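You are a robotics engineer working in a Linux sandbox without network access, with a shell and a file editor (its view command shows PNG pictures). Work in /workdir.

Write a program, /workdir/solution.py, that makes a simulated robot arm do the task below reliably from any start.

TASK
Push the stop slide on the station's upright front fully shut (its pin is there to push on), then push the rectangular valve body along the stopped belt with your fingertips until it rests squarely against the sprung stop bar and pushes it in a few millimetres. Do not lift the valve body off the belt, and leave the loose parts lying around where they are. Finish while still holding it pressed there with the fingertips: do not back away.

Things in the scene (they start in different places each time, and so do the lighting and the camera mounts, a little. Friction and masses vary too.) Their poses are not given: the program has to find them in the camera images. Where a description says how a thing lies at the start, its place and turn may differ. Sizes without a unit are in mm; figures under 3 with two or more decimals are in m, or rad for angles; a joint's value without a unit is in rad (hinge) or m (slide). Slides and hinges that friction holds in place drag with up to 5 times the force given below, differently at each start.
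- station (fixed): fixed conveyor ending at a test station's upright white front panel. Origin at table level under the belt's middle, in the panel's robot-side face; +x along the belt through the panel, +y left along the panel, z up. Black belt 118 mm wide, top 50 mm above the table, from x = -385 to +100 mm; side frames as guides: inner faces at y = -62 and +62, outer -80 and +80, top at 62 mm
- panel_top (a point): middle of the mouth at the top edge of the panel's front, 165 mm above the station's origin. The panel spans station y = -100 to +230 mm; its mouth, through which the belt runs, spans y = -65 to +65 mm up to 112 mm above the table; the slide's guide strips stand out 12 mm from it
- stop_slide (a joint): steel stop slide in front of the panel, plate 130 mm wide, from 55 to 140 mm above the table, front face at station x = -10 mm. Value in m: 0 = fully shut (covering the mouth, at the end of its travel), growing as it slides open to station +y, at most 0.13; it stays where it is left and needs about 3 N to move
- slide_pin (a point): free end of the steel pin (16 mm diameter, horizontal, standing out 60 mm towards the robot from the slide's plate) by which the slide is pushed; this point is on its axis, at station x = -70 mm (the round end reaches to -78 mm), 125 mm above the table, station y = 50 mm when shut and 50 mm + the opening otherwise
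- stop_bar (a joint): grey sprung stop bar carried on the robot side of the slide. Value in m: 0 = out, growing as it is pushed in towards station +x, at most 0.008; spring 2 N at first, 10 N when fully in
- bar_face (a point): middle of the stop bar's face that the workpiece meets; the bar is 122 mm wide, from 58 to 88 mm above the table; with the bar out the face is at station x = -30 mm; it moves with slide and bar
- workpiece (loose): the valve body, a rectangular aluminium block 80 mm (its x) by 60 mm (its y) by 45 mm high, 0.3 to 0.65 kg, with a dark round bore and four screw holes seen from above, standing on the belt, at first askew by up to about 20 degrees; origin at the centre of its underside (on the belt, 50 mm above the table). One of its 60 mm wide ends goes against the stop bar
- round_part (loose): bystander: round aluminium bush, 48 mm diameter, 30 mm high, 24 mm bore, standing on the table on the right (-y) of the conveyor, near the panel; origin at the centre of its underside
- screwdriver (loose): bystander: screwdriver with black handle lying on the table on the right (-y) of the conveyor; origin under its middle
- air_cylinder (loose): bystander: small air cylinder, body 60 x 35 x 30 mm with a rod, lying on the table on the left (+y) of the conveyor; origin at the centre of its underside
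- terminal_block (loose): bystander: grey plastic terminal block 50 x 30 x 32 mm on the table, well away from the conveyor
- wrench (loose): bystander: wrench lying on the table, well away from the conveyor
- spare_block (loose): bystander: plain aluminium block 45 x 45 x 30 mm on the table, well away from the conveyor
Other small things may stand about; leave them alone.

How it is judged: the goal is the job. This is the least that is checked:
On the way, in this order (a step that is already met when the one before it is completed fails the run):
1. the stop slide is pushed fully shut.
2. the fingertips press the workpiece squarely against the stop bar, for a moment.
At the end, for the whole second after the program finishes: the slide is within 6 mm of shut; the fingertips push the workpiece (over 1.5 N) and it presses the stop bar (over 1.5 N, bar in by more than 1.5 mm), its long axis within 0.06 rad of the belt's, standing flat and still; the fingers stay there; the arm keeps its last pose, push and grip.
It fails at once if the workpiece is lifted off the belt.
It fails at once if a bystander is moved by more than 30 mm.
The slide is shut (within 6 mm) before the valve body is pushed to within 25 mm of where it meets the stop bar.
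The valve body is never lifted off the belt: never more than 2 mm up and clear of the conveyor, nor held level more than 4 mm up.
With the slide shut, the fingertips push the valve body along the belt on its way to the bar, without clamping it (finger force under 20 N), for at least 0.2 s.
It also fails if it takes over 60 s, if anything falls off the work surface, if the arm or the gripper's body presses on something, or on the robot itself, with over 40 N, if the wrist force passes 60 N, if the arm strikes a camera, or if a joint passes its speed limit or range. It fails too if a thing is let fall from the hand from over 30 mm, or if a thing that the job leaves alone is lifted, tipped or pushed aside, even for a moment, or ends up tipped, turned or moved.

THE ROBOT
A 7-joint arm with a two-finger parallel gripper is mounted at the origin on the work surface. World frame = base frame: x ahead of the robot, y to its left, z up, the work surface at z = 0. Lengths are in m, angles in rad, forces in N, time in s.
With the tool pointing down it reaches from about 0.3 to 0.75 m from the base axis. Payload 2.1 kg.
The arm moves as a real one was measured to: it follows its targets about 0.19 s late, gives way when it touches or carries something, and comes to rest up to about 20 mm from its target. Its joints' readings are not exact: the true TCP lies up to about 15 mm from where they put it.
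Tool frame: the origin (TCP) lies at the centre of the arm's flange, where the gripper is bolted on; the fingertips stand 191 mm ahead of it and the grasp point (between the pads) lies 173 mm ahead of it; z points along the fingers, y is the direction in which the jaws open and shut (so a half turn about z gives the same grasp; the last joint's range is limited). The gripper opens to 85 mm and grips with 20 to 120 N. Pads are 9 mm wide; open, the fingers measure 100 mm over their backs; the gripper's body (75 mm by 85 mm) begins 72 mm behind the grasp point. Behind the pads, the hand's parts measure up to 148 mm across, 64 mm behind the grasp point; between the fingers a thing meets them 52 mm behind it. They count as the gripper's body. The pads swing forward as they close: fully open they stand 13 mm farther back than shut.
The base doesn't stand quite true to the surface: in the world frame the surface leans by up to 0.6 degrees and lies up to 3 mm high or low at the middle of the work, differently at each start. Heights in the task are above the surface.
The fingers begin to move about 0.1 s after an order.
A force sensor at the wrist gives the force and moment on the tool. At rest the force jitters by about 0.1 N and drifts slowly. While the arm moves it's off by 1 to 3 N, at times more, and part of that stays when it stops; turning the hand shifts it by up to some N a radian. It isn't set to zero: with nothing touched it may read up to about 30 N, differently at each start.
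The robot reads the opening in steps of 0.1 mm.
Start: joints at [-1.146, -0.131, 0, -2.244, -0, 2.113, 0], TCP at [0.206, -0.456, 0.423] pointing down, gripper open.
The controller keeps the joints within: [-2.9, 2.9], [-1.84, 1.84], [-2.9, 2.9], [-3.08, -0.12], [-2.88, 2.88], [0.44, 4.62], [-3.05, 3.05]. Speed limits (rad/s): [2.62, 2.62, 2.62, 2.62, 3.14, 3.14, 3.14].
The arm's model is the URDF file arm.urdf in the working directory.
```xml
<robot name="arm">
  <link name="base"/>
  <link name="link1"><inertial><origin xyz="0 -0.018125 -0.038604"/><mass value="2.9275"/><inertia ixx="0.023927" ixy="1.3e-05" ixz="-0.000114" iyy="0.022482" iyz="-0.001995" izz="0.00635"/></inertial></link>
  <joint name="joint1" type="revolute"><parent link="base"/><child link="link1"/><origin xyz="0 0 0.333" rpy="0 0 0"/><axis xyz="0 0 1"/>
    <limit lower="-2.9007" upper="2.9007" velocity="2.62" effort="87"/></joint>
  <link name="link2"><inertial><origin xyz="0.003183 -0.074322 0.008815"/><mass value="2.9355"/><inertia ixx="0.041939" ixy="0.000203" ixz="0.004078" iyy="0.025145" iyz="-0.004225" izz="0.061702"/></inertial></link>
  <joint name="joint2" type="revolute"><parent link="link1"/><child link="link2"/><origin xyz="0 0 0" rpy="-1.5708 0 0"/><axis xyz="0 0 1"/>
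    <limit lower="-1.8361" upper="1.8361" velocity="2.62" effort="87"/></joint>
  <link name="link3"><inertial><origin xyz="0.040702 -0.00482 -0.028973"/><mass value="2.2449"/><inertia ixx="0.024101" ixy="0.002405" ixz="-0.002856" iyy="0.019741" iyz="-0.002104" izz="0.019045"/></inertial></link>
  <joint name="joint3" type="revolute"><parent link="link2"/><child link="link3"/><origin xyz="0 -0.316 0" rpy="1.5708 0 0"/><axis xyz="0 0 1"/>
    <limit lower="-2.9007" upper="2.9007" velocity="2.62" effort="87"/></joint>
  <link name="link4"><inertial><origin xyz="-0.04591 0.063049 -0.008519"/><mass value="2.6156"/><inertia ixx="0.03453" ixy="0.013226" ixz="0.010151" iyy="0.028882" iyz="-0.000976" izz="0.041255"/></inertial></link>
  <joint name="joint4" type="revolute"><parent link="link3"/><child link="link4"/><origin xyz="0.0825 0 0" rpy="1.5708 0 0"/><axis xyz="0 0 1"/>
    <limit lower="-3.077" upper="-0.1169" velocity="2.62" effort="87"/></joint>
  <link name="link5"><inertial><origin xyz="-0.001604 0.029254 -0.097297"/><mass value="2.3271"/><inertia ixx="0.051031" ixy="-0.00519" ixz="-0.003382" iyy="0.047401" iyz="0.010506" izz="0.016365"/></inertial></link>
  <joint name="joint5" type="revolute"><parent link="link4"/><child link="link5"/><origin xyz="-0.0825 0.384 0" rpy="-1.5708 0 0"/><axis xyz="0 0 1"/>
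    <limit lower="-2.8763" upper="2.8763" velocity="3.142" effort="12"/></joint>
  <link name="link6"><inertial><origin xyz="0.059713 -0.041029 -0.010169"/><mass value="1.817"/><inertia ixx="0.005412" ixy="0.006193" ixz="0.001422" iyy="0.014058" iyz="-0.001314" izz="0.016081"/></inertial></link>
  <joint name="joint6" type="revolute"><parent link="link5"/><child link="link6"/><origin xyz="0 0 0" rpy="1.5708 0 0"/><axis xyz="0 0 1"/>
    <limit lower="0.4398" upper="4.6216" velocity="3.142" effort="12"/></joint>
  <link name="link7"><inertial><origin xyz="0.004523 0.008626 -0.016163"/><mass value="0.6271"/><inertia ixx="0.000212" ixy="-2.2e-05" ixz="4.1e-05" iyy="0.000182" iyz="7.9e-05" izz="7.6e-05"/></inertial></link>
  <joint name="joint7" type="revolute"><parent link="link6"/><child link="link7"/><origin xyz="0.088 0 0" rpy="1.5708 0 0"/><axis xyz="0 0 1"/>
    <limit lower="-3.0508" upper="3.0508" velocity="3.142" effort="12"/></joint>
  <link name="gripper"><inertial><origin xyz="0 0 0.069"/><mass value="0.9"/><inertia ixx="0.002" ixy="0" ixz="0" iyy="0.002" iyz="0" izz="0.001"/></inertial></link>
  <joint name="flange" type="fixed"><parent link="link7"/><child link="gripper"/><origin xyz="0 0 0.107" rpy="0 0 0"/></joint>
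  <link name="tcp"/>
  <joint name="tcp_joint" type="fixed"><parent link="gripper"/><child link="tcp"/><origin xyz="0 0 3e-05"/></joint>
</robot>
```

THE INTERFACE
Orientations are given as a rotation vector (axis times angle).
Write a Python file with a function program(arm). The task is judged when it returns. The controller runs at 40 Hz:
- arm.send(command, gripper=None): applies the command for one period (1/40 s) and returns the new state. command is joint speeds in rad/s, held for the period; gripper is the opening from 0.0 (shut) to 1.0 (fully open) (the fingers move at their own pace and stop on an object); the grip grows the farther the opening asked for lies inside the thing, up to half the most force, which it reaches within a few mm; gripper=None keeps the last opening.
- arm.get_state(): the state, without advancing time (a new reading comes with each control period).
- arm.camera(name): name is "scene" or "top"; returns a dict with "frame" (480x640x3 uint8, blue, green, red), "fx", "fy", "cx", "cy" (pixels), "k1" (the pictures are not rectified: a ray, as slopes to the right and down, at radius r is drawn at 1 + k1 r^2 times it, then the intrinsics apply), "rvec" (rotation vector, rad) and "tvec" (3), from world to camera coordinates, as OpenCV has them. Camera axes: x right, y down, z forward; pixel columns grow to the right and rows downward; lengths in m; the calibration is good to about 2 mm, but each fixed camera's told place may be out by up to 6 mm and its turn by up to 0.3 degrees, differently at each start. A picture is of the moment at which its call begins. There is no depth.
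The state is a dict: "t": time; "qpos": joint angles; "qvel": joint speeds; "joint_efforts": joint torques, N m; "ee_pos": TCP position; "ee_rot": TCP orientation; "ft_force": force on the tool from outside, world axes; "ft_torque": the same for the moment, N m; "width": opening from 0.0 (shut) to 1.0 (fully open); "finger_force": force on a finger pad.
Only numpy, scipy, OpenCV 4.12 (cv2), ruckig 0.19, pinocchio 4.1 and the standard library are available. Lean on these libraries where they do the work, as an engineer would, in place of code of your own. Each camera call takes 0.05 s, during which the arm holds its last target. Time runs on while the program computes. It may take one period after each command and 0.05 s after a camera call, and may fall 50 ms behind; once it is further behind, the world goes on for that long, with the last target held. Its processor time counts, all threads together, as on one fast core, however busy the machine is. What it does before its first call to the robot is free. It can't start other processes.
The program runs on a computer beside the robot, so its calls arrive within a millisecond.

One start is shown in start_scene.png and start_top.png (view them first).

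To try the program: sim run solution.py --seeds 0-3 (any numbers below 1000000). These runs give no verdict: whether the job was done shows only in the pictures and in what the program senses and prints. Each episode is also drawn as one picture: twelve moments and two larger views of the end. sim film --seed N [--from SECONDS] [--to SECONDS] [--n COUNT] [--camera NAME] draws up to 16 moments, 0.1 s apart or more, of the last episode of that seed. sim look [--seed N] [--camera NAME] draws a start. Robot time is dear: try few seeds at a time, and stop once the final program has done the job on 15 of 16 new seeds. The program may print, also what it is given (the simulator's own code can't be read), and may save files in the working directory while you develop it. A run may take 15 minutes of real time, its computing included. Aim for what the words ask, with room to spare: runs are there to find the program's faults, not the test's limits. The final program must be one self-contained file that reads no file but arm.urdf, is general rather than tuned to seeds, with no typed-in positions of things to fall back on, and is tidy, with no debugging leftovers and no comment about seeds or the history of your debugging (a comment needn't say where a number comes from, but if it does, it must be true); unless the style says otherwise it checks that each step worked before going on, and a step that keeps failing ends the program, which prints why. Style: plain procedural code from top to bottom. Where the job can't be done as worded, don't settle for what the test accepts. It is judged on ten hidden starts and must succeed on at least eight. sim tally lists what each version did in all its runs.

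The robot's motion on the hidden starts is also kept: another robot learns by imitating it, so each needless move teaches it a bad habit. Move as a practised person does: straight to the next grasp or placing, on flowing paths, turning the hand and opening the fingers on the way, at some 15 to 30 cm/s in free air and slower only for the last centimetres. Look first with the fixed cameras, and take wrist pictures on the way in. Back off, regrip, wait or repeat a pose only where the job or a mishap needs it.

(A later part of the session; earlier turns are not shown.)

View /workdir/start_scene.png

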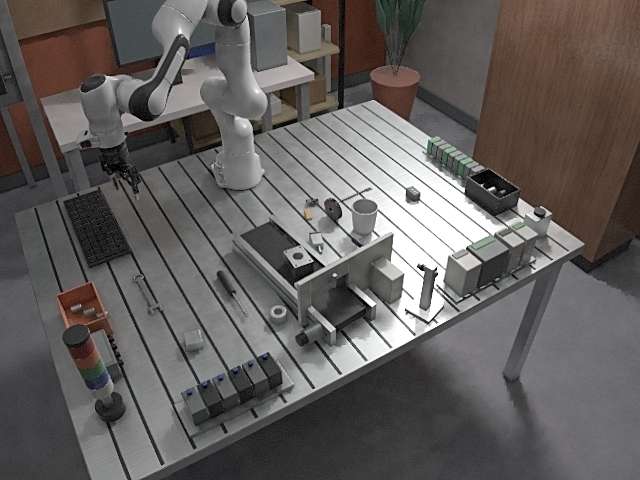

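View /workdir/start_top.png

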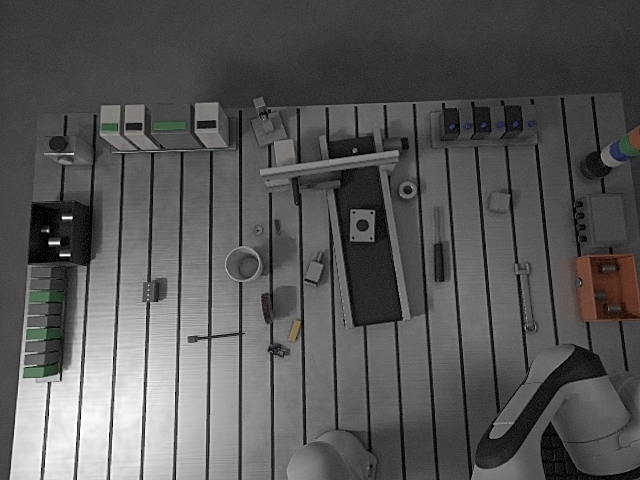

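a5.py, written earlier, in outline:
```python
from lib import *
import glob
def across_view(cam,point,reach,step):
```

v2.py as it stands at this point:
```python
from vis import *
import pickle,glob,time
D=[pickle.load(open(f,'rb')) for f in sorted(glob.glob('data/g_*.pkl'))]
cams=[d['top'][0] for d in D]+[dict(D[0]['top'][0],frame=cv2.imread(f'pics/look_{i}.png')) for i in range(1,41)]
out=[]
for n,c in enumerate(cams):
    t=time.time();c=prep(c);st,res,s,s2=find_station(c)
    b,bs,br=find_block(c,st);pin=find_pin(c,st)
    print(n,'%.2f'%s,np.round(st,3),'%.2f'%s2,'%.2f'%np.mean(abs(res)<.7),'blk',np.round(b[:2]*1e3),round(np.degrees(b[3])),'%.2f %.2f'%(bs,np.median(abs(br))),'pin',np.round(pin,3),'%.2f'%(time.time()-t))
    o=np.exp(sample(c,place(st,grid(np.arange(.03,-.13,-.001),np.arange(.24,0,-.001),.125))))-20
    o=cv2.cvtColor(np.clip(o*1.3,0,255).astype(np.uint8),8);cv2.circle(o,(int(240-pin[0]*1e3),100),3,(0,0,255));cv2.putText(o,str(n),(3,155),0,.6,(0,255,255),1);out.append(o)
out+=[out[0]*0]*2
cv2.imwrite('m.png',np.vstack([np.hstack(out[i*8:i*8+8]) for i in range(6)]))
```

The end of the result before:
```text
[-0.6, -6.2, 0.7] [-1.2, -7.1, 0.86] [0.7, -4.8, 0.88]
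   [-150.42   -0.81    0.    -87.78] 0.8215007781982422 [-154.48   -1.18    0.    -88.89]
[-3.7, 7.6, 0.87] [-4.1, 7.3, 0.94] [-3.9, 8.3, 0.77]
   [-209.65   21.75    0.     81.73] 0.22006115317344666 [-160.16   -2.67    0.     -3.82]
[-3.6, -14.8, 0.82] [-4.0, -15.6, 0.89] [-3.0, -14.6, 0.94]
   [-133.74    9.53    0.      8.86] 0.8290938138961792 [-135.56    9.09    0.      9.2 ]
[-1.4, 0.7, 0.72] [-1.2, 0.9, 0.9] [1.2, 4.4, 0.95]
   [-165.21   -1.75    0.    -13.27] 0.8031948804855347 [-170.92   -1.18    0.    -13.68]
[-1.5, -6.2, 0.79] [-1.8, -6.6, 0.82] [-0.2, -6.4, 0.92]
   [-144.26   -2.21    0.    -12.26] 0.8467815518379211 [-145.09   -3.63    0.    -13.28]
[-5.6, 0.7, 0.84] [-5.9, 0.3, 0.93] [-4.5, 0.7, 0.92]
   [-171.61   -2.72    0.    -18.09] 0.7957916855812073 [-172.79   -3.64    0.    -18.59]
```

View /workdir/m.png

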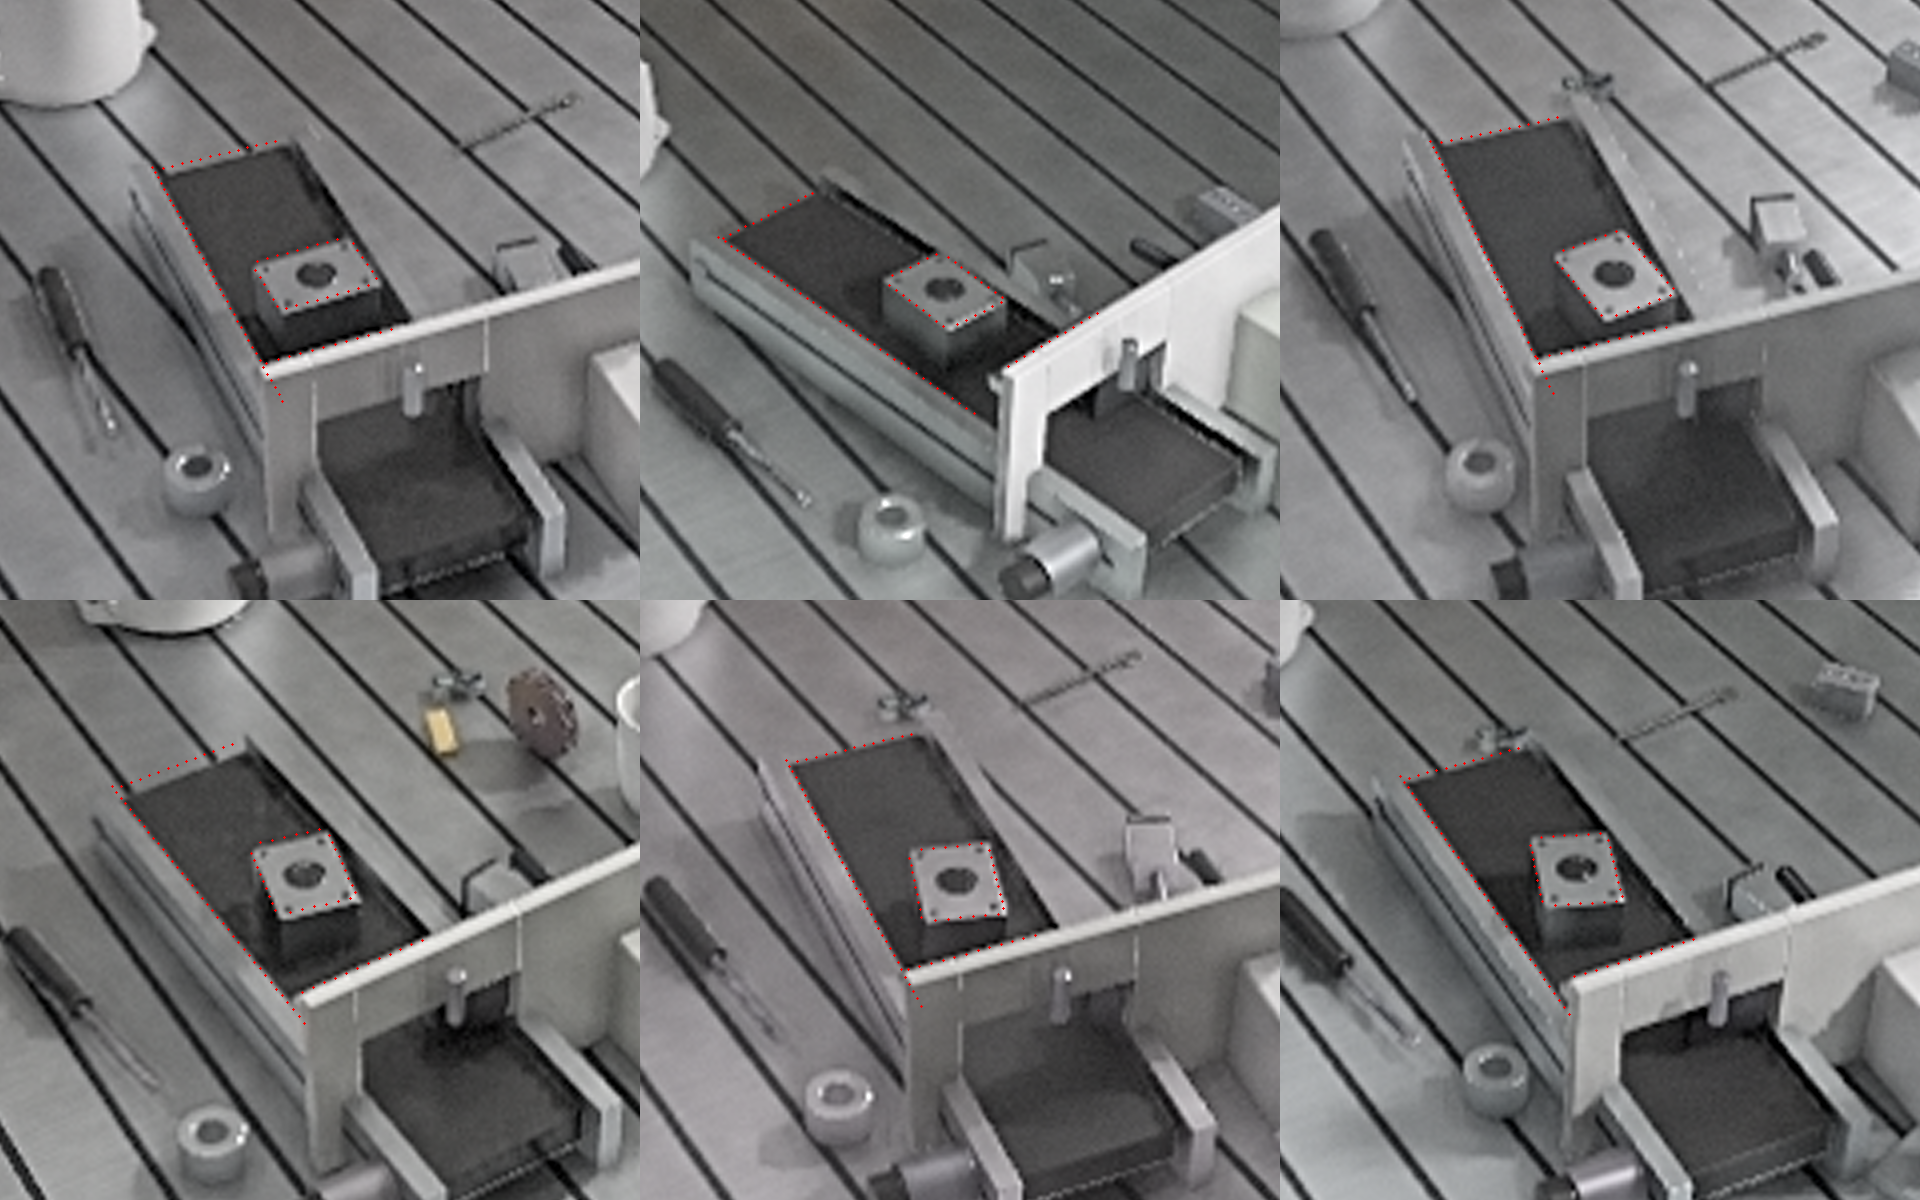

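```bash
cd /workdir; cat > marks.py <<'E'
from a5 import *
def frames(q):
    pin.framesForwardKinematics(MODEL,DATA,q);return DATA.oMi[6].copy(),DATA.oMf[TCP].copy()
def act(T,P):return np.asarray(P)@T.rotation.T+T.translation
def cap_ring(g,k=1.):
    a=np.linspace(0,2*np.pi,40,endpoint=False);x,y,t,r=g
    return np.array([x,y,0])+k*r*(np.outer(np.cos(a),[np.cos(t),-np.sin(t),0])+np.outer(np.sin(a),[0,0,1]))
def scan(cam,dark,bright,reach=.03):
    c=np.zeros(3)
    for re,stp in((reach,.0015),(.002,.0003)):
        sh=c+across_view(cam,0,re,stp)
        s=np.tanh((sample(cam,bright+sh[:,None])-sample(cam,dark+sh[:,None]))/.5).mean(1);c=sh[s.argmax()]
    return c,s.max()
def slot_pts(g):
    r,z,t,ph=g;e=np.array([np.cos(ph),np.sin(ph),0]);u=np.array([-np.sin(ph),np.cos(ph),0]);w=e*np.cos(t)+np.array([0,0,np.sin(t)])
    a=np.linspace(0,2*np.pi,24,endpoint=False);c=r*e+[0,0,z]
    return c+np.outer(.008*np.cos(a),u)+np.outer(.001*np.sin(a),w),c+np.outer(.017*np.cos(a),u)+np.outer(.01*np.sin(a),w),c
if __name__=='__main__':
  CAP=[.088,.075,.25,.034];SLOT=[.062,-.03,.5,np.pi/4];ims=[]
  for f in('703','603'):
    d=pickle.load(open(f'data/e1_{f}.pkl','rb'));st=d['st'];off=reg(prep(d['pics'][0]['scene']),st,SC2)[0][:3]
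    rows=[[],[],[],[]]
    for p in [d['pics'][i] for i in (1,2,3,4,7)]:
        T6,T=frames(p['s']['qpos']);o=[]
        for j,(n,m) in enumerate((('top','cap'),('scene','cap'),('top','slot'),('scene','slot'))):
            cam=prep(p[n]);of=off*(n=='scene')
            dk,br=(act(T6,cap_ring(CAP,.93)),act(T6,cap_ring(CAP,1.07))) if m=='cap' else [act(T,x) for x in slot_pts(SLOT)[:2]]
            c,s=scan(cam,dk+of,br+of);R=cv2.Rodrigues(cam['rvec'])[0];o.append(np.r_[(R@c)[:2]*1e3,s])
            u=project(cam,dk.mean(0)+of);k=5;M=np.array([[k,0,190-k*u[0]],[0,k,120-k*u[1]]]);im=cv2.warpAffine(cam['frame'],M,(380,240),flags=cv2.INTER_CUBIC)
            for v in project(cam,np.vstack([dk,br])+of+c):cv2.circle(im,tuple((M@np.r_[v,1]).round().astype(int)),1,(0,0,255),-1)
            rows[j].append(im)
        print(*o)
    ims+=[np.hstack(r) for r in rows]
  cv2.imwrite('m.png',np.vstack(ims))
E
python3 marks.py
```

View /workdir/m.png

```text
[ 4.9  -2.    0.93] [ 3.1  18.4   0.58] [-1.4  -3.2   0.98] [3.7  4.3  0.94]
[ 5.5  -2.    0.95] [ 2.5  16.9   0.57] [-0.8  -0.8   0.99] [2.8 3.1 0.9]
[ 2.2  -1.1   0.94] [ 2.8  16.6   0.68] [-11.9  -31.7    0.57] [3.7  3.4  0.94]
[ 3.4  -2.9   0.95] [ 2.5  14.8   0.73] [ 12.7  -26.9    0.97] [3.7  1.   0.95]
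[ 2.2  -3.2   0.98] [ 2.2  15.1   0.75] [  3.1  -14.     0.75] [-0.2   1.6   0.93]
[1.   4.6  0.84] [3.4  7.   0.52] [-8.3  10.3   0.95] [ 1.9  -7.4   0.98]
[-0.5   5.2   0.88] [2.8  5.5  0.53] [-9.5  10.    0.95] [ 0.7  -8.6   0.98]
[-2.6   6.4   0.88] [2.2  5.2  0.73] [-6.5  11.5   0.94] [ 0.7  -9.5   0.98]
[-2.    3.7   0.92] [3.4  5.5  0.72] [-7.1  11.5   0.97] [ 1.9  -7.7   0.99]
[-2.3   3.1   0.93] [2.8  5.5  0.74] [-28.1   -7.1    0.73] [-1.4  -6.8   0.99]
```

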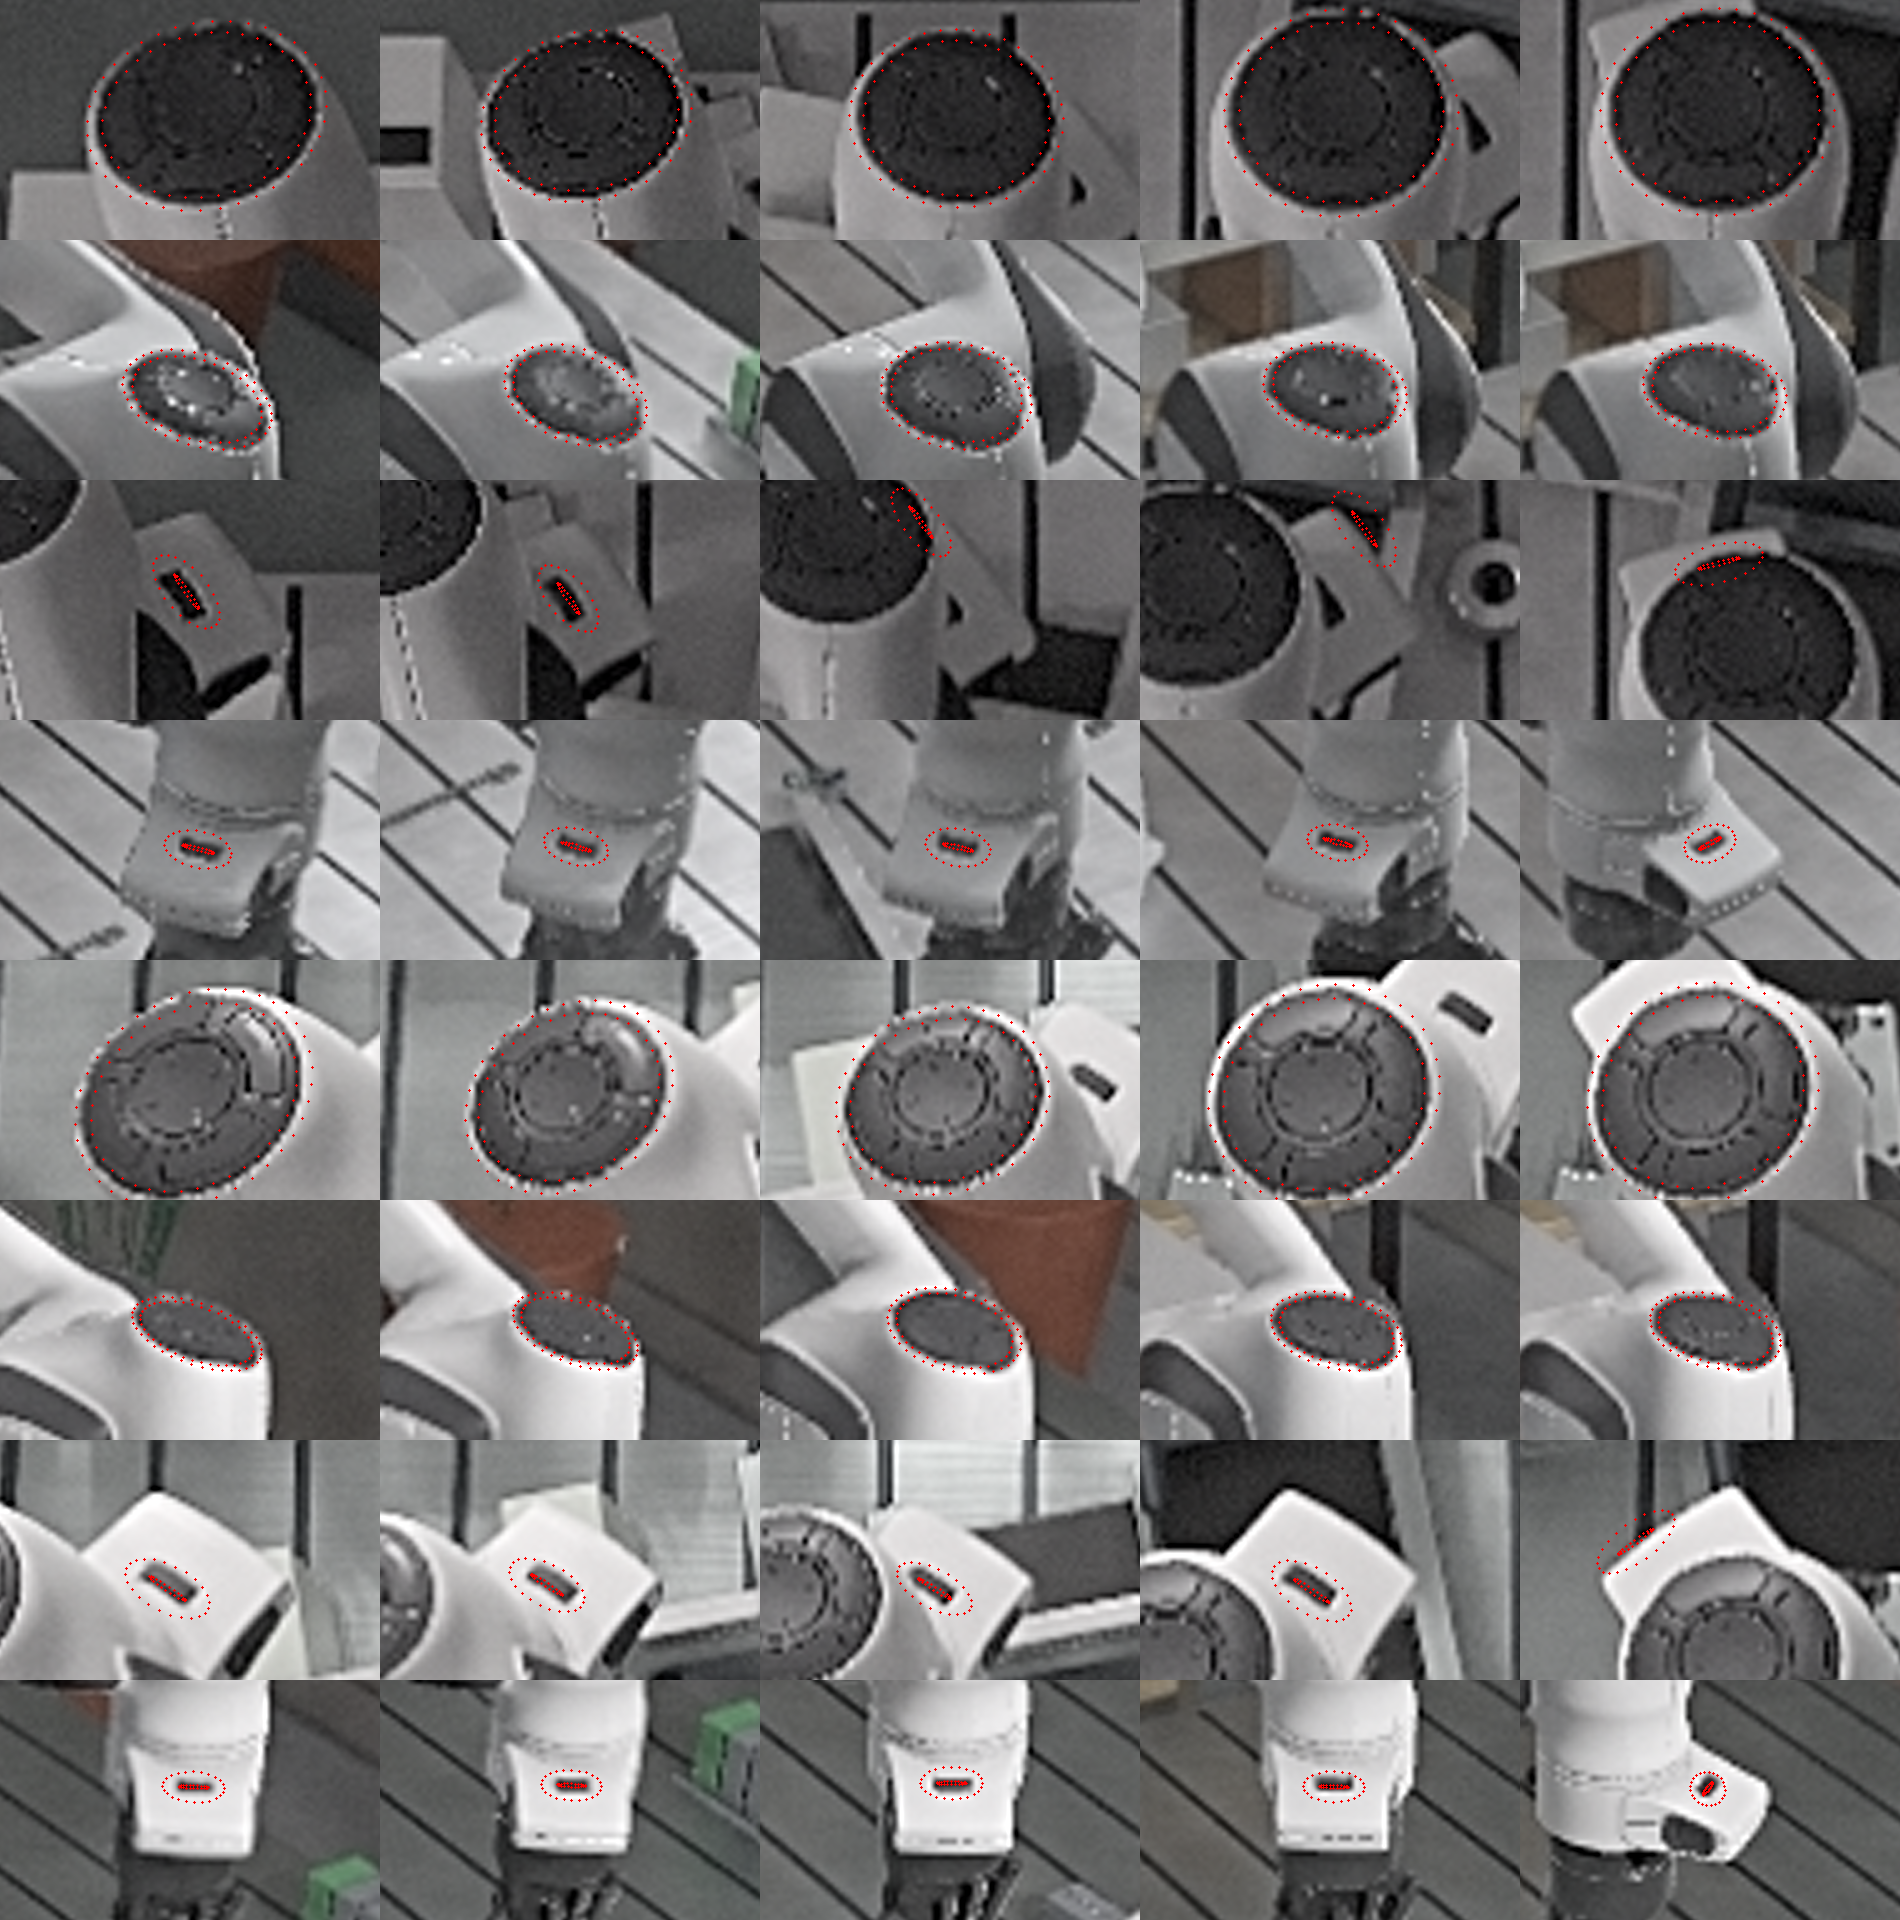

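```bash
cd /workdir; cat > solution.py <<'E'
"""Shut the stop slide, then push the valve body along the belt into the sprung stop bar.

The pose of a thing is (x, y, z, yaw). A hand pose is (x, y, z, yaw, gap) in the station's
frame: the point where the shut fingertips meet, with the tool pointing down and the jaws
across the belt at yaw 0.
"""
from collections import deque
from types import SimpleNamespace

import cv2
import numpy as np
import pinocchio as pin
from scipy.ndimage import gaussian_filter1d
from scipy.optimize import least_squares

# Station and valve body
BELT_Z, BELT_START, BELT_END = .050, -.385, .100
RAIL_Y, RAIL_Z = .062, .062
PANEL_Z, PANEL_THICKNESS = .165, .012
PIN_Y, PIN_Z, PIN_TIP_X, PIN_RADIUS = .050, .125, -.070, .008
BAR_X, BAR_PRELOAD, BAR_RATE = -.030, 2., 1000.
HALF_LENGTH, HALF_WIDTH, BLOCK_Z, BORE_RADIUS = .040, .030, .095, .014

# Hand, and two dark marks on the wrist: the round cap on link 6 and the slot on link 7
TIP, FULL_GAP, PAD_WIDTH, FINGER_THICKNESS = .191, .085, .009, .0075
CAP_CENTRE, CAP_TILT, CAP_RADIUS = np.array([.093, .062, 0]), .25, .034
SLOT_CENTRE, SLOT_TILT = np.array([.042, .042, -.034]), .5

# The arm's servo: springs and dampers in the joints and at the flange, and joint friction
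DT = 1 / 40
JOINT_STIFFNESS = np.diag([36, 31, 50, 25, 38, 28, 10])
JOINT_DAMPING = np.diag([4.7, 7.5, 2.5, 6, 3, 3.2, 1.25])
FLANGE_STIFFNESS = np.diag([405] * 3 + [10] * 3)
FLANGE_DAMPING = np.diag([38] * 3 + [1.3] * 3)
JOINT_FRICTION = np.array([.7, .9, .6, .85, .7, .55, .25])
SMOOTHING = np.hanning(21)[1:-1] / np.hanning(21).sum()

# The job
FAST, BRISK, SLOW = .28, .16, .07
PIN_PUSH_X, PIN_PUSH_Z = -.050, .104
PUSH_Z, PUSH_GAP, CLEAR_Z = .071, .032, .125
TURN_GAP, STEER_RADIUS, MAX_STEER = .068, .065, np.radians(42)
PRESS_DEPTH = .0045
TRIES = 3

MODEL = pin.buildModelFromUrdf("arm.urdf")
DATA = MODEL.createData()
TCP = MODEL.getFrameId("tcp")


class Failed(Exception):
    """The job can't go on; the message says why."""


# ---------------------------------------------------------------- geometry

def turn(angle):
    return pin.rpy.rpyToMatrix(0, 0, float(angle))


def place(pose, points):
    """Points given in the frame `pose`, in that frame's parent."""
    return np.asarray(points) @ turn(pose[3]).T + pose[:3]


def grid(xs, ys, z=0.):
    x, y = np.meshgrid(xs, ys, indexing="ij")
    return np.stack([x, y, np.full_like(x, z)], -1)


def oval(centre, a, b):
    angles = np.linspace(0, 2 * np.pi, 32, endpoint=False)
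    return centre + np.outer(np.cos(angles), a) + np.outer(np.sin(angles), b)


def outline(*edges):
    """Points, tangents and normals along straight edges given as (start, end, bright side)."""
    rows = []
    for start, end, bright in edges:
        span = np.subtract(end, start)
        length = np.linalg.norm(span)
        count = max(4, round(length / .004))
        rows += [(point, span / length, bright) for point in np.linspace(start, end, count)]
    return np.array(rows).transpose(1, 0, 2)


# ---------------------------------------------------------------- vision

def picture(arm, name, shift=(0, 0, 0)):
    """A camera's picture in log brightness; `shift` corrects where it sees the world."""
    cam = dict(arm.camera(name))
    cam["grey"] = np.log(cv2.cvtColor(cam["frame"], cv2.COLOR_BGR2GRAY).astype(np.float32) + 20)
    cam["R"] = cv2.Rodrigues(np.asarray(cam["rvec"], float))[0]
    cam["tvec"] = cam["tvec"] + cam["R"] @ shift
    return cam


def project(cam, points):
    p = points @ cam["R"].T + cam["tvec"]
    slopes = p[..., :2] / p[..., 2:]
    slopes = slopes * (1 + cam["k1"] * (slopes ** 2).sum(-1, keepdims=True))
    return slopes * [cam["fx"], cam["fy"]] + [cam["cx"], cam["cy"]]


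def sample(cam, points):
    pixels = project(cam, points).astype(np.float32)
    return cv2.remap(cam["grey"], pixels, None, cv2.INTER_LINEAR, borderMode=cv2.BORDER_REPLICATE)


def contrast(cam, dark, bright, shifts):
    """For each shift, how well (up to 1) the `bright` points outshine their `dark` partners."""
    difference = sample(cam, bright + shifts[:, None]) - sample(cam, dark + shifts[:, None])
    return np.tanh(difference / .3).mean(1)


def edge_sides(pose, edges, width=.002):
    points, _, normals = edges
    return place(pose, points - width * normals), place(pose, points + width * normals)


def search_view(cam, dark, bright):
    """The shift across the camera's view that best lays a pattern on the picture, and its score."""
    shift = np.zeros(3)
    for reach, count in ((.03, 35), (.002, 11)):
        steps = np.linspace(-reach, reach, count)
        shifts = shift + grid(steps, steps).reshape(-1, 3) @ cam["R"]
        scores = contrast(cam, dark, bright, shifts)
        shift = shifts[scores.argmax()]
    return shift, scores.max()


def fit_edges(cam, pose, edges, reaches):
    """Refine x, y and yaw of `pose` so that the edges lie on the picture's."""
    points, tangents, normals = edges
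    for reach in reaches:
        steps = np.arange(-reach, reach, .00025)
        lines = place(pose, points[:, None] + steps[:, None] * normals[:, None])
        slope = gaussian_filter1d(np.exp(sample(cam, lines)), 5, axis=1, order=1, mode="nearest")
        seen = project(cam, lines[np.arange(len(points)), slope.argmax(1)])
        along = project(cam, place(pose, points + .001 * tangents)) - project(cam, place(pose, points))
        across = along[:, ::-1] * [1, -1] / np.linalg.norm(along, axis=1, keepdims=True)

        def misfit(change):
            off = project(cam, place(pose + np.insert(change, 2, 0), points)) - seen
            return np.r_[(off * across).sum(1), 10 * change[:2]]

        change = least_squares(misfit, np.zeros(3), loss="soft_l1", f_scale=.3, x_scale=.002).x
        pose = pose + np.insert(change, 2, 0)
    return pose


def best_match(view, template):
    _, score, _, (column, row) = cv2.minMaxLoc(
        cv2.matchTemplate(view, template.astype(np.float32), cv2.TM_CCOEFF_NORMED))
    return score, row, column


def find_station(top):
    """The station's pose in the world, from the dark belt, its rails and the panel's top."""
    step = .006
    shape = grid(np.arange(BELT_START - .025, -.06, step), np.arange(-.075, .076, step))
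    template = (abs(shape[..., 1]) > RAIL_Y) | (shape[..., 0] < BELT_START)
    table = grid(np.arange(0, .85, step), np.arange(-.5, .5, step), BELT_Z)
    yaws = np.radians(np.arange(-36, 37, 2))
    score, row, column, yaw = max(
        best_match(sample(top, table @ turn(yaw).T), template) + (yaw,) for yaw in yaws)
    if score < .4:
        raise Failed("the belt is not to be seen")
    pose = np.r_[turn(yaw) @ (table[row, column] - shape[0, 0] - [0, 0, BELT_Z]), yaw]

    rails = [((-.37, s * RAIL_Y, RAIL_Z), (-.06, s * RAIL_Y, RAIL_Z), (0, s, 0)) for s in (-1, 1)]
    panel = ((PANEL_THICKNESS, -.05, PANEL_Z), (PANEL_THICKNESS, .05, PANEL_Z), (-1, 0, 0))
    ends = [((x, -.05, .04), (x, .05, .04), (np.sign(x), 0, 0)) for x in (BELT_START, BELT_END)]
    pose = fit_edges(top, pose, outline(*rails), (.014, .006))
    shifts = np.outer(np.arange(-.1, .1, .001), turn(pose[3])[:, 0])
    scores = (contrast(top, *edge_sides(pose, outline(panel), .004), shifts)
              + 2 * contrast(top, *edge_sides(pose, outline(*ends), .012), shifts))
    pose[:3] += shifts[scores.argmax()]
    return fit_edges(top, pose, outline(*rails, panel), (.007, .004))


def register_scene(scene, station):
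    """The shift that makes the scene camera see the station where the top camera does."""
    edges = outline(((-.26, -RAIL_Y, RAIL_Z), (-.09, -RAIL_Y, RAIL_Z), (0, -1, 0)),
                    ((0, -.095, PANEL_Z), (0, 0, PANEL_Z), (1, 0, 0)))
    shift, score = search_view(scene, *edge_sides(station, edges))
    if score < .4:
        raise Failed("the scene camera does not see the station where the top camera does")
    return shift


def find_pin(top, station):
    """Station y of the slide's pin."""
    angles = np.linspace(0, np.pi, 12)
    normals = np.r_[np.c_[-np.sin(angles), np.cos(angles), 0 * angles], [[0, 1, 0], [0, -1, 0]] * 12]
    along = np.r_[np.full(12, PIN_TIP_X), np.repeat(np.linspace(PIN_TIP_X, -.025, 12), 2)]
    axis = np.c_[along, 0 * along, 0 * along + PIN_Z]
    ys = np.arange(PIN_Y - .004, PIN_Y + .137, .001)
    scores = contrast(top, place(station, axis + (PIN_RADIUS - .003) * normals),
                      place(station, axis + (PIN_RADIUS + .003) * normals),
                      np.outer(ys, turn(station[3])[:, 1]))
    if scores.max() < .3:
        raise Failed("the slide's pin is not to be seen")
    return ys[scores.argmax()]


def block_edges(front=HALF_LENGTH):
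    """Outline of the valve body's top, as far forward as `front`."""
    ends = [((s * HALF_LENGTH, -.025, BLOCK_Z), (s * HALF_LENGTH, .025, BLOCK_Z), (-s, 0, 0))
            for s in (-1, 1) if s * HALF_LENGTH <= front]
    sides = [((-.035, s * HALF_WIDTH, BLOCK_Z), (front - .005, s * HALF_WIDTH, BLOCK_Z), (0, -s, 0))
             for s in (-1, 1)]
    return outline(*ends, *sides)


def fit_block(cam, station, guess, edges):
    pose = fit_edges(cam, np.r_[place(station, guess[:3]), station[3] + guess[3]], edges, (.006, .004))
    return np.r_[(pose[:3] - station[:3]) @ turn(station[3]), pose[3] - station[3]]


def find_block(cam, station):
    """The valve body's pose in the station's frame."""
    step = .003
    belt = grid(np.arange(BELT_START, .03, step), np.arange(-.078, .079, step), BLOCK_Z)
    view = sample(cam, place(station, belt))
    half = 15
    square = grid(*[step * np.arange(-half, half + 1)] * 2)

    def template(yaw):
        x, y, _ = abs(square @ turn(yaw)).transpose(2, 0, 1)
        inside = np.min([HALF_LENGTH - x, HALF_WIDTH - y, np.hypot(x, y) - BORE_RADIUS], 0)
        return np.clip(inside / step, -.5, .5)

    score, row, column, yaw = max(
        best_match(view, template(yaw)) + (yaw,) for yaw in np.radians(np.arange(-90, 90, 5)))
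    if score < .45:
        raise Failed("the valve body is not to be seen on the belt")
    return fit_block(cam, station, np.r_[belt[row + half, column + half, :2], 0, yaw], block_edges())


def wrist_marks(q):
    """Dark and bright world points of the wrist's cap and of its slot."""
    pin.framesForwardKinematics(MODEL, DATA, q)
    cap_axes = CAP_RADIUS * np.array([[np.cos(CAP_TILT), -np.sin(CAP_TILT), 0], [0, 0, 1]])
    cap = np.array([oval(CAP_CENTRE, *size * cap_axes) for size in (.93, 1.07)])
    along, down = turn(np.pi / 4) @ [0, 1, 0], turn(np.pi / 4) @ [np.cos(SLOT_TILT), 0, np.sin(SLOT_TILT)]
    slot = np.array([oval(SLOT_CENTRE, a * along, b * down) for a, b in ((.008, .001), (.017, .01))])
    return [points @ frame.rotation.T + frame.translation
            for points, frame in ((cap, DATA.oMi[6]), (slot, DATA.oMf[TCP]))]


def sight_hand(robot):
    """Where the fingertips truly are in the station's frame, from the wrist's marks.

    The joint readings and the station's place are each allowed a small error.
    """
    q = robot.state["qpos"]
    cams = picture(robot.arm, "top"), picture(robot.arm, "scene", robot.scene_shift)
    seen = []
    for cam, mark in zip(cams, wrist_marks(q)):
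        shift, score = search_view(cam, *mark)
        if score < .5:
            raise Failed("the wrist is not to be seen where the joints put it")
        seen.append(project(cam, mark[0].mean(0) + shift))

    def misfit(error):
        pixels = [project(cam, mark[0].mean(0) + error[7:]) - pixel
                  for cam, mark, pixel in zip(cams, wrist_marks(q + error[:7]), seen)]
        return np.r_[pixels[0] / 1.2, pixels[1] / .6, error / .004]

    error = least_squares(misfit, np.zeros(10), x_scale=.004, max_nfev=3).x
    return tip_pose(q + error[:7], robot.station - np.r_[error[7:], 0])[:3]


def look_at_block(robot):
    return find_block(picture(robot.arm, "scene", robot.scene_shift), robot.station)


# ---------------------------------------------------------------- motion

def tip_pose(q, frame):
    pin.framesForwardKinematics(MODEL, DATA, q)
    flange = DATA.oMf[TCP]
    axes = turn(frame[3]).T @ flange.rotation
    tip = (flange.translation - frame[:3]) @ turn(frame[3]) + TIP * axes[:, 2]
    return np.r_[tip, np.arctan2(axes[1, 0], axes[0, 0])]


def solve_joints(q, frame, pose):
    """Joint angles near `q` for a hand pose; the upper arm does not roll."""
    rotation = turn(frame[3] + pose[3]) @ np.diag([1., -1, -1])
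    position = place(frame, pose[:3]) + [0, 0, TIP]
    q, used = q.copy(), [0, 1, 3, 4, 5, 6]
    for _ in range(3):
        jacobian = pin.computeFrameJacobian(MODEL, DATA, q, TCP, pin.LOCAL_WORLD_ALIGNED)
        flange = pin.updateFramePlacement(MODEL, DATA, TCP)
        error = np.r_[position - flange.translation, pin.log3(rotation @ flange.rotation.T)]
        q[used] += np.linalg.solve(jacobian[:, used], error)
    return q


def take_control(arm, station, scene_shift):
    """All that is kept from one control period to the next.

    `station` is where the cameras see the station, `frame` where the arm's readings put it.
    """
    state = arm.get_state()
    tip = tip_pose(state["qpos"], station)
    goal = np.r_[tip, FULL_GAP]
    return SimpleNamespace(
        arm=arm, station=station, frame=station.copy(), scene_shift=scene_shift, state=state,
        tip=tip, goal=goal, goals=deque([goal] * len(SMOOTHING), len(SMOOTHING)),
        wanted=deque([solve_joints(state["qpos"], station, goal)] * 4, 4),
        target=state["qpos"].copy(), trim=np.zeros(7), friction=np.zeros(7),
        forces=deque([state["ft_force"]] * 4, 4), zero=state["ft_force"], force=np.zeros(3))


def step(robot, goal, yielding=False):
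    """One control period towards `goal`. A yielding arm leaves its error alone and acts as a spring."""
    robot.goal = np.array(goal, float)
    robot.goals.append(robot.goal)
    pose = SMOOTHING @ np.array(robot.goals)
    wanted = robot.wanted
    wanted.append(solve_joints(wanted[-1], robot.frame, pose))
    speed = (wanted[-1] - wanted[-2]) / DT
    acceleration = (wanted[-1] - 2 * wanted[-2] + wanted[-3]) / DT ** 2
    if not yielding:
        robot.trim += 2 * DT * (wanted[0] - robot.state["qpos"])

    # Set the servo's target ahead by as much as its springs need to drive the arm along.
    jacobian = pin.computeFrameJacobian(MODEL, DATA, wanted[-1], TCP, pin.LOCAL_WORLD_ALIGNED)
    stiffness = JOINT_STIFFNESS + jacobian.T @ FLANGE_STIFFNESS @ jacobian
    damping = JOINT_DAMPING + jacobian.T @ FLANGE_DAMPING @ jacobian
    robot.friction += .3 * (JOINT_FRICTION * np.tanh(speed / .02) - robot.friction)
    torque = pin.crba(MODEL, DATA, wanted[-1]) @ acceleration + damping @ speed + robot.friction
    command = (wanted[-1] + robot.trim + np.linalg.solve(stiffness, torque) - robot.target) / DT
    command /= max(1, abs(command).max() / 1.8)
    robot.target += command * DT

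    robot.state = robot.arm.send(command, float(np.clip(pose[4] / FULL_GAP, 0, 1)))
    robot.tip = tip_pose(robot.state["qpos"], robot.frame)
    robot.forces.append(robot.state["ft_force"])
    robot.force = (np.mean(robot.forces, 0) - robot.zero) @ turn(robot.frame[3])


def route(start, legs):
    """One goal per control period along straight legs, given as (hand pose, speed)."""
    poses = np.array([start] + [pose for pose, _ in legs])
    lengths = np.linalg.norm(np.diff(poses, axis=0) * [1, 1, 1, .08, .5], axis=1)
    times = np.r_[0, np.cumsum(lengths / [speed for _, speed in legs])]
    ticks = np.linspace(0, times[-1], int(times[-1] / DT) + 2)[1:]
    return np.array([np.interp(ticks, times, column) for column in poses.T]).T


def move(robot, *legs, limit=12., yielding=False):
    """Follow the legs, their corners rounded. False if the hand met more than `limit` newtons."""
    for goal in route(robot.goal, legs):
        step(robot, goal, yielding)
        if np.linalg.norm(robot.force) > limit:
            return False
    return True


def settle(robot, yielding=False):
    for _ in SMOOTHING:
        step(robot, robot.goal, yielding)


def zero_force(robot):
    robot.zero = np.mean(robot.forces, 0)


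def correct_frame(robot, true_tip):
    """Shift the arm's idea of the station so that its fingertips read `true_tip`."""
    change = np.r_[true_tip - robot.tip[:3], 0, 0]
    robot.frame[:3] -= turn(robot.frame[3]) @ change[:3]
    robot.goals.extend([goal + change for goal in robot.goals])
    robot.goal = robot.goal + change
    robot.tip = robot.tip + change[:4]


def back_out(robot, height):
    """After a bump: stop pressing and rise straight up."""
    x, y, z, yaw = robot.tip
    move(robot, ((x, y, z, yaw, robot.goal[4]), FAST), ((x, y, height, yaw, robot.goal[4]), BRISK),
         limit=np.inf, yielding=True)
    settle(robot)


# ---------------------------------------------------------------- the job

def shut_slide(robot, pin_y):
    """Come down beside the pin with the fingers shut and push it to the end of its travel."""
    shut_y = PIN_Y + PIN_RADIUS + FINGER_THICKNESS
    for _ in range(TRIES):
        y = pin_y + .036
        arrived = move(robot, ((PIN_PUSH_X - .04, y - .03, .195, 0, 0), FAST),
                       ((PIN_PUSH_X, y, .165, 0, 0), FAST),
                       ((PIN_PUSH_X, y, PIN_PUSH_Z, 0, 0), BRISK),
                       ((PIN_PUSH_X, y - .015, PIN_PUSH_Z, 0, 0), SLOW))
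        if not arrived:
            back_out(robot, .195)
            correct_frame(robot, sight_hand(robot))
            continue

        trail = deque(maxlen=8)
        while np.linalg.norm(robot.force) < 25 and robot.tip[1] > shut_y - .025:
            speed = np.interp(robot.tip[1] - shut_y, [.025, .045], [.04, .10])
            step(robot, robot.goal - [0, speed * DT, 0, 0, 0], yielding=True)
            trail.append(robot.tip[1])
            stalled = len(trail) == trail.maxlen and trail[0] - trail[-1] < .001
            if stalled and robot.tip[1] < shut_y + .025 and robot.force[1] > 2:
                break
        touching = robot.force[1] > 2
        correct_frame(robot, sight_hand(robot))
        shut = touching and abs(robot.tip[1] - shut_y) < .008
        if shut:
            correct_frame(robot, [robot.tip[0], shut_y, robot.tip[2]])
        elif touching:
            pin_y = PIN_Y + robot.tip[1] - shut_y
        move(robot, ((robot.goal[0], robot.tip[1] + .01, robot.goal[2], 0, 0), BRISK), limit=40, yielding=True)
        if shut:
            move(robot, ((PIN_TIP_X - .025, shut_y + .01, CLEAR_Z + .005, 0, 0), BRISK), limit=40, yielding=True)
            return
        move(robot, ((robot.goal[0], robot.goal[1], .195, 0, 0), BRISK), limit=40, yielding=True)
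    raise Failed("the slide would not shut")


def behind(block, distance, z=PUSH_Z):
    """The hand pose for pushing, `distance` short of touching the valve body's rear end."""
    x, y, _ = place(block, [-HALF_LENGTH - PAD_WIDTH / 2 - distance, 0, 0])
    return x, y, z, block[3], PUSH_GAP


def turn_block(robot, block):
    """Turn a crosswise valve body lengthwise between loosely spread fingers, and end behind it.

    It turns clockwise and well back from the panel, so that the fingers keep clear of the pin.
    """
    x, y = block[:2]
    yaw = block[3] % np.pi
    yaw -= np.clip(yaw - np.pi / 2, 0, .3)
    z = PUSH_Z - .007
    lag = np.arccos(np.hypot(2 * HALF_WIDTH, PAD_WIDTH) ** -1 * 0 + 2 * HALF_WIDTH / np.hypot(TURN_GAP, PAD_WIDTH)) \
        - np.arctan2(PAD_WIDTH, TURN_GAP)
    end_x = min(x, -.14)
    if not move(robot, ((x, y, CLEAR_Z + .015, yaw, FULL_GAP), BRISK),
                ((x, y, BLOCK_Z + .005, yaw, FULL_GAP), .12),
                ((x, y, z, yaw, FULL_GAP), SLOW),
                ((x, y, z, yaw - .1, TURN_GAP), SLOW), limit=9):
        return False
    rear_x = end_x - HALF_LENGTH - .028
    if not move(robot, ((end_x, 0, z, yaw - .8, TURN_GAP), .09),
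                ((end_x, 0, z, -lag, TURN_GAP), .09),
                ((end_x, 0, z, -lag, TURN_GAP + .001), .003),
                ((end_x - .01, 0, z, 0, FULL_GAP), .10),
                ((rear_x + .008, 0, z, 0, FULL_GAP), .12),
                ((rear_x, 0, PUSH_Z, 0, PUSH_GAP), .08), limit=20):
        return False
    return True


def push_block(robot, block):
    """From behind the valve body: steer it straight with both fingertips and press it into the bar."""
    seat_x = BAR_X - HALF_LENGTH
    length = min(STEER_RADIUS * abs(block[3]), seat_x - block[0] - .015)
    pose, legs = block.copy(), [(behind(block, .012), SLOW), (behind(block, -.003), .04)]
    pose[:3] = place(pose, [.003, 0, 0])
    for _ in range(6):
        pose[3] -= block[3] / 12
        pose[:3] = place(pose, [length / 6, 0, 0])
        pose[3] -= block[3] / 12
        legs.append((behind(pose, 0), .06))
    if not move(robot, *legs, limit=18):
        return False

    touch_x = seat_x - HALF_LENGTH - PAD_WIDTH / 2
    drags = []
    while robot.tip[0] < touch_x + .016 and np.linalg.norm(robot.force) < 25:
        push, to_go = -robot.force[0], touch_x - robot.tip[0]
        if to_go > .005 or not drags:
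            drags.append(push)
        short = np.median(drags[-20:]) + BAR_PRELOAD + BAR_RATE * PRESS_DEPTH - push
        if short < .5:
            settle(robot, yielding=True)
            return True
        speed = min(np.interp(robot.goal[0] - touch_x, [-.045, -.015], [.09, .02]), .003 * short + .002)\
            if to_go < .005 else np.interp(robot.goal[0] - touch_x, [-.045, -.015], [.09, .02])
        step(robot, robot.goal + [speed * DT, 0, 0, 0, 0], yielding=to_go < .005)
    return False


def program(arm):
    try:
        top = picture(arm, "top")
        station = find_station(top)
        block = find_block(top, station)
        pin_y = find_pin(top, station)
        robot = take_control(arm, station, register_scene(picture(arm, "scene"), station))
        shut_slide(robot, pin_y)
        if abs(block[3]) > MAX_STEER:
            if not turn_block(robot, block):
                raise Failed("turn")
            block = look_at_block(robot)
        elif not move(robot, (behind(block, .018, CLEAR_Z), .2), (behind(block, .018), .12)):
            raise Failed("descent")
        if not push_block(robot, block):
            raise Failed("push")
    except Failed as failure:
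        print("Stopped:", failure)
E
cat > rec.py <<'E'

import pickle as _pk, time as _tm
_R=dict(log=[],pics=[],ev=[],robot=None)
def _wrap(name):
    f=globals()[name]
    def g(*a,**k):
        t=_R['log'][-1]['t'] if _R['log'] else 0
        pre=a[0].tip.copy() if name in('correct_frame','sight_hand') else None
        r=f(*a,**k);_R['ev'].append((name,t,r if name!='take_control' else None,pre))
        with np.printoptions(precision=4,suppress=True):
            if name=='correct_frame':print('%.2f corr'%t,(np.array(a[1])-pre[:3])*1e3)
            elif name not in('take_control','sight_hand'):print('%.2f-%.2f'%(t,_R['log'][-1]['t'] if _R['log'] else 0),name,r)
        return r
    globals()[name]=g
for _n in('find_station','find_block','find_pin','register_scene','sight_hand','correct_frame','shut_slide','turn_block','push_block','back_out','draw_back','check_seated'):
    if _n in globals():_wrap(_n)
_step=step
def step(robot,goal,yielding=False):
    _step(robot,goal,yielding);_R['robot']=robot
    _R['log'].append(dict(robot.state,tip=robot.tip,force=robot.force,pose=SMOOTHING@np.array(robot.goals),frame=robot.frame.copy(),target=robot.target.copy(),y=yielding))
class _Arm:
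    def __init__(s,a):s.a=a;s.send=a.send;s.get_state=a.get_state
    def camera(s,n):
        st=s.a.get_state();c=s.a.camera(n);_R['pics'].append((n,c,st));return c
_program=program
def program(arm):
    a=_Arm(arm)
    try:_program(a)
    finally:
        r=_R.pop('robot')
        if r is not None:
            for _ in range(20):
                s=arm.send(np.zeros(7));_R['log'].append(dict(_R['log'][-1],**s,tip=tip_pose(s['qpos'],r.frame),force=(s['ft_force']-r.zero)@turn(r.frame[3])))
            a.camera('scene');_R.update(station=r.station,shift=r.scene_shift)
            nm='data/r_%d_%d.pkl'%(r.station[0]*1e3,r.station[1]*1e3);print(nm,'end tip',r.tip.round(4),'F',_R['log'][-1]['force'].round(1));_pk.dump(_R,open(nm,'wb'))
E
cat > t1.py <<'E'
from solution import *
import pickle,glob,time
class A:
    def __init__(s,d):s.d=d
    def camera(s,n):return s.d[n][0]
np.set_printoptions(precision=4,suppress=True,linewidth=150)
for f in sorted(glob.glob('data/g_*')):
    a=A(pickle.load(open(f,'rb')));t=time.time();top=picture(a,'top');st=find_station(top);b=find_block(top,st);p=find_pin(top,st);sh=register_scene(picture(a,'scene'),st);t1=time.time()
    print(st,b,round(p,3),sh,find_block(picture(a,'scene',sh),st)-b,round(t1-t,2),round(time.time()-t1,3))
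E
python3 - <<'E'
s=open('solution.py').read()
s=s.replace('''    lag = np.arccos(np.hypot(2 * HALF_WIDTH, PAD_WIDTH) ** -1 * 0 + 2 * HALF_WIDTH / np.hypot(TURN_GAP, PAD_WIDTH)) \\
        - np.arctan2(PAD_WIDTH, TURN_GAP)''','''    lag = np.arccos(2 * HALF_WIDTH / np.hypot(TURN_GAP, PAD_WIDTH)) - np.arctan2(PAD_WIDTH, TURN_GAP)''')
open('solution.py','w').write(s)
E
python3 t1.py && cat solution.py rec.py > dev.py && sim run dev.py --seeds 0-2
```

```text
[ 0.6475 -0.0355  0.     -0.1645] [-0.1545 -0.0012  0.     -1.551 ] 0.17 [-0.0054  0.0024  0.0069] [ 0.0068 -0.0011  0.      0.0181] 0.13 0.015
[0.6037 0.1487 0.     0.1802] [-0.1601 -0.0027  0.     -0.0667] 0.121 [ 0.0015 -0.0055 -0.0052] [ 0.1306 -0.0148  0.     -1.496 ] 0.12 0.014
[ 0.7036 -0.0462  0.     -0.1979] [-0.1356  0.0091  0.      0.1597] 0.139 [-0.0118  0.0019  0.0129] [ 0.0039 -0.      0.     -0.0042] 0.12 0.013
[ 0.6767 -0.1268  0.      0.0297] [-0.1709 -0.0012  0.     -0.2392] 0.122 [-0.0007 -0.0012 -0.    ] [ 0.0071 -0.0012  0.      0.0086] 0.12 0.014
[ 0.7093 -0.0088  0.     -0.1733] [-0.1452 -0.0036  0.     -0.2313] 0.154 [-0.0052  0.0011  0.0061] [0.0026 0.0007 0.     0.0187] 0.12 0.012
[ 0.7049  0.0389  0.     -0.0891] [-0.1728 -0.0037  0.     -0.3242] 0.115 [-0.0029 -0.0044  0.0002] [ 0.0019 -0.0001  0.      0.0087] 0.12 0.012
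seed 0: ran (13.51 s, 0.06 s of it while the program computed)
  peaks (forces smoothed over 0.04 s; joint_speed as a share of its limit): {'wrist_N': 18.54, 'joint_speed': 0.36}
  printed:
    0.00-0.00 find_station [ 0.7036 -0.0462  0.     -0.1979]
    0.00-0.00 find_block [-0.1356  0.0091  0.      0.1597]
    0.00-0.00 find_pin 0.13900000000000007
    0.00-0.00 register_scene [-0.0118  0.0019  0.0129]
    5.31 corr [ 3.8015 -0.1171 -7.1202]
    5.31 corr [ 0.     -2.6285  0.    ]
    0.00-6.18 shut_slide None
    7.28-11.66 push_block True
    data/r_703_-46.pkl end tip [-0.1101  0.0089  0.0714  0.0015] F [-8.1 -0.9  1.1]
seed 1: ran (13.92 s, 0.05 s of it while the program computed)
  peaks (forces smoothed over 0.04 s; joint_speed as a share of its limit): {'wrist_N': 13.49, 'joint_speed': 0.3}
  printed:
    0.00-0.00 find_station [0.6037 0.1487 0.     0.1802]
    0.00-0.00 find_block [-0.1601 -0.0027  0.     -0.0667]
    0.00-0.00 find_pin 0.12100000000000007
    0.00-0.00 register_scene [ 0.0015 -0.0055 -0.0052]
    5.28 corr [-4.2925  4.3786 -0.4485]
    5.28 corr [0.     0.5871 0.    ]
    0.00-6.00 shut_slide None
    7.20-12.07 push_block True
    data/r_603_148.pkl end tip [-0.1101 -0.0039  0.0715 -0.002 ] F [-6.8  0.6  1.2]
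seed 2: ran (17.67 s, 0.05 s of it while the program computed)
  peaks (forces smoothed over 0.04 s; joint_speed as a share of its limit): {'wrist_N': 17.06, 'joint_speed': 0.57}
  printed:
    0.00-0.00 find_station [ 0.6475 -0.0355  0.     -0.1645]
    0.00-0.00 find_block [-0.1545 -0.0012  0.     -1.551 ]
    0.00-0.00 find_pin 0.1700000000000001
    0.00-0.00 register_scene [-0.0052  0.0023  0.0066]
    5.55 corr [ 3.8508 -0.3258 -5.248 ]
    5.55 corr [ 0.     -1.8459  0.    ]
    0.00-6.38 shut_slide None
    6.38-11.35 turn_block True
    11.35-11.35 find_block [-0.162   0.003   0.     -0.0019]
    11.35-15.82 push_block True
    data/r_647_-35.pkl end tip [-0.1114  0.0021  0.0707  0.0021] F [-7.5 -0.1  3.2]
seed 0 drawn, picture: /workdir/pics/film_11_0.png
seed 1 drawn, picture: /workdir/pics/film_11_1.png
seed 2 drawn, picture: /workdir/pics/film_11_2.png
3 run
```

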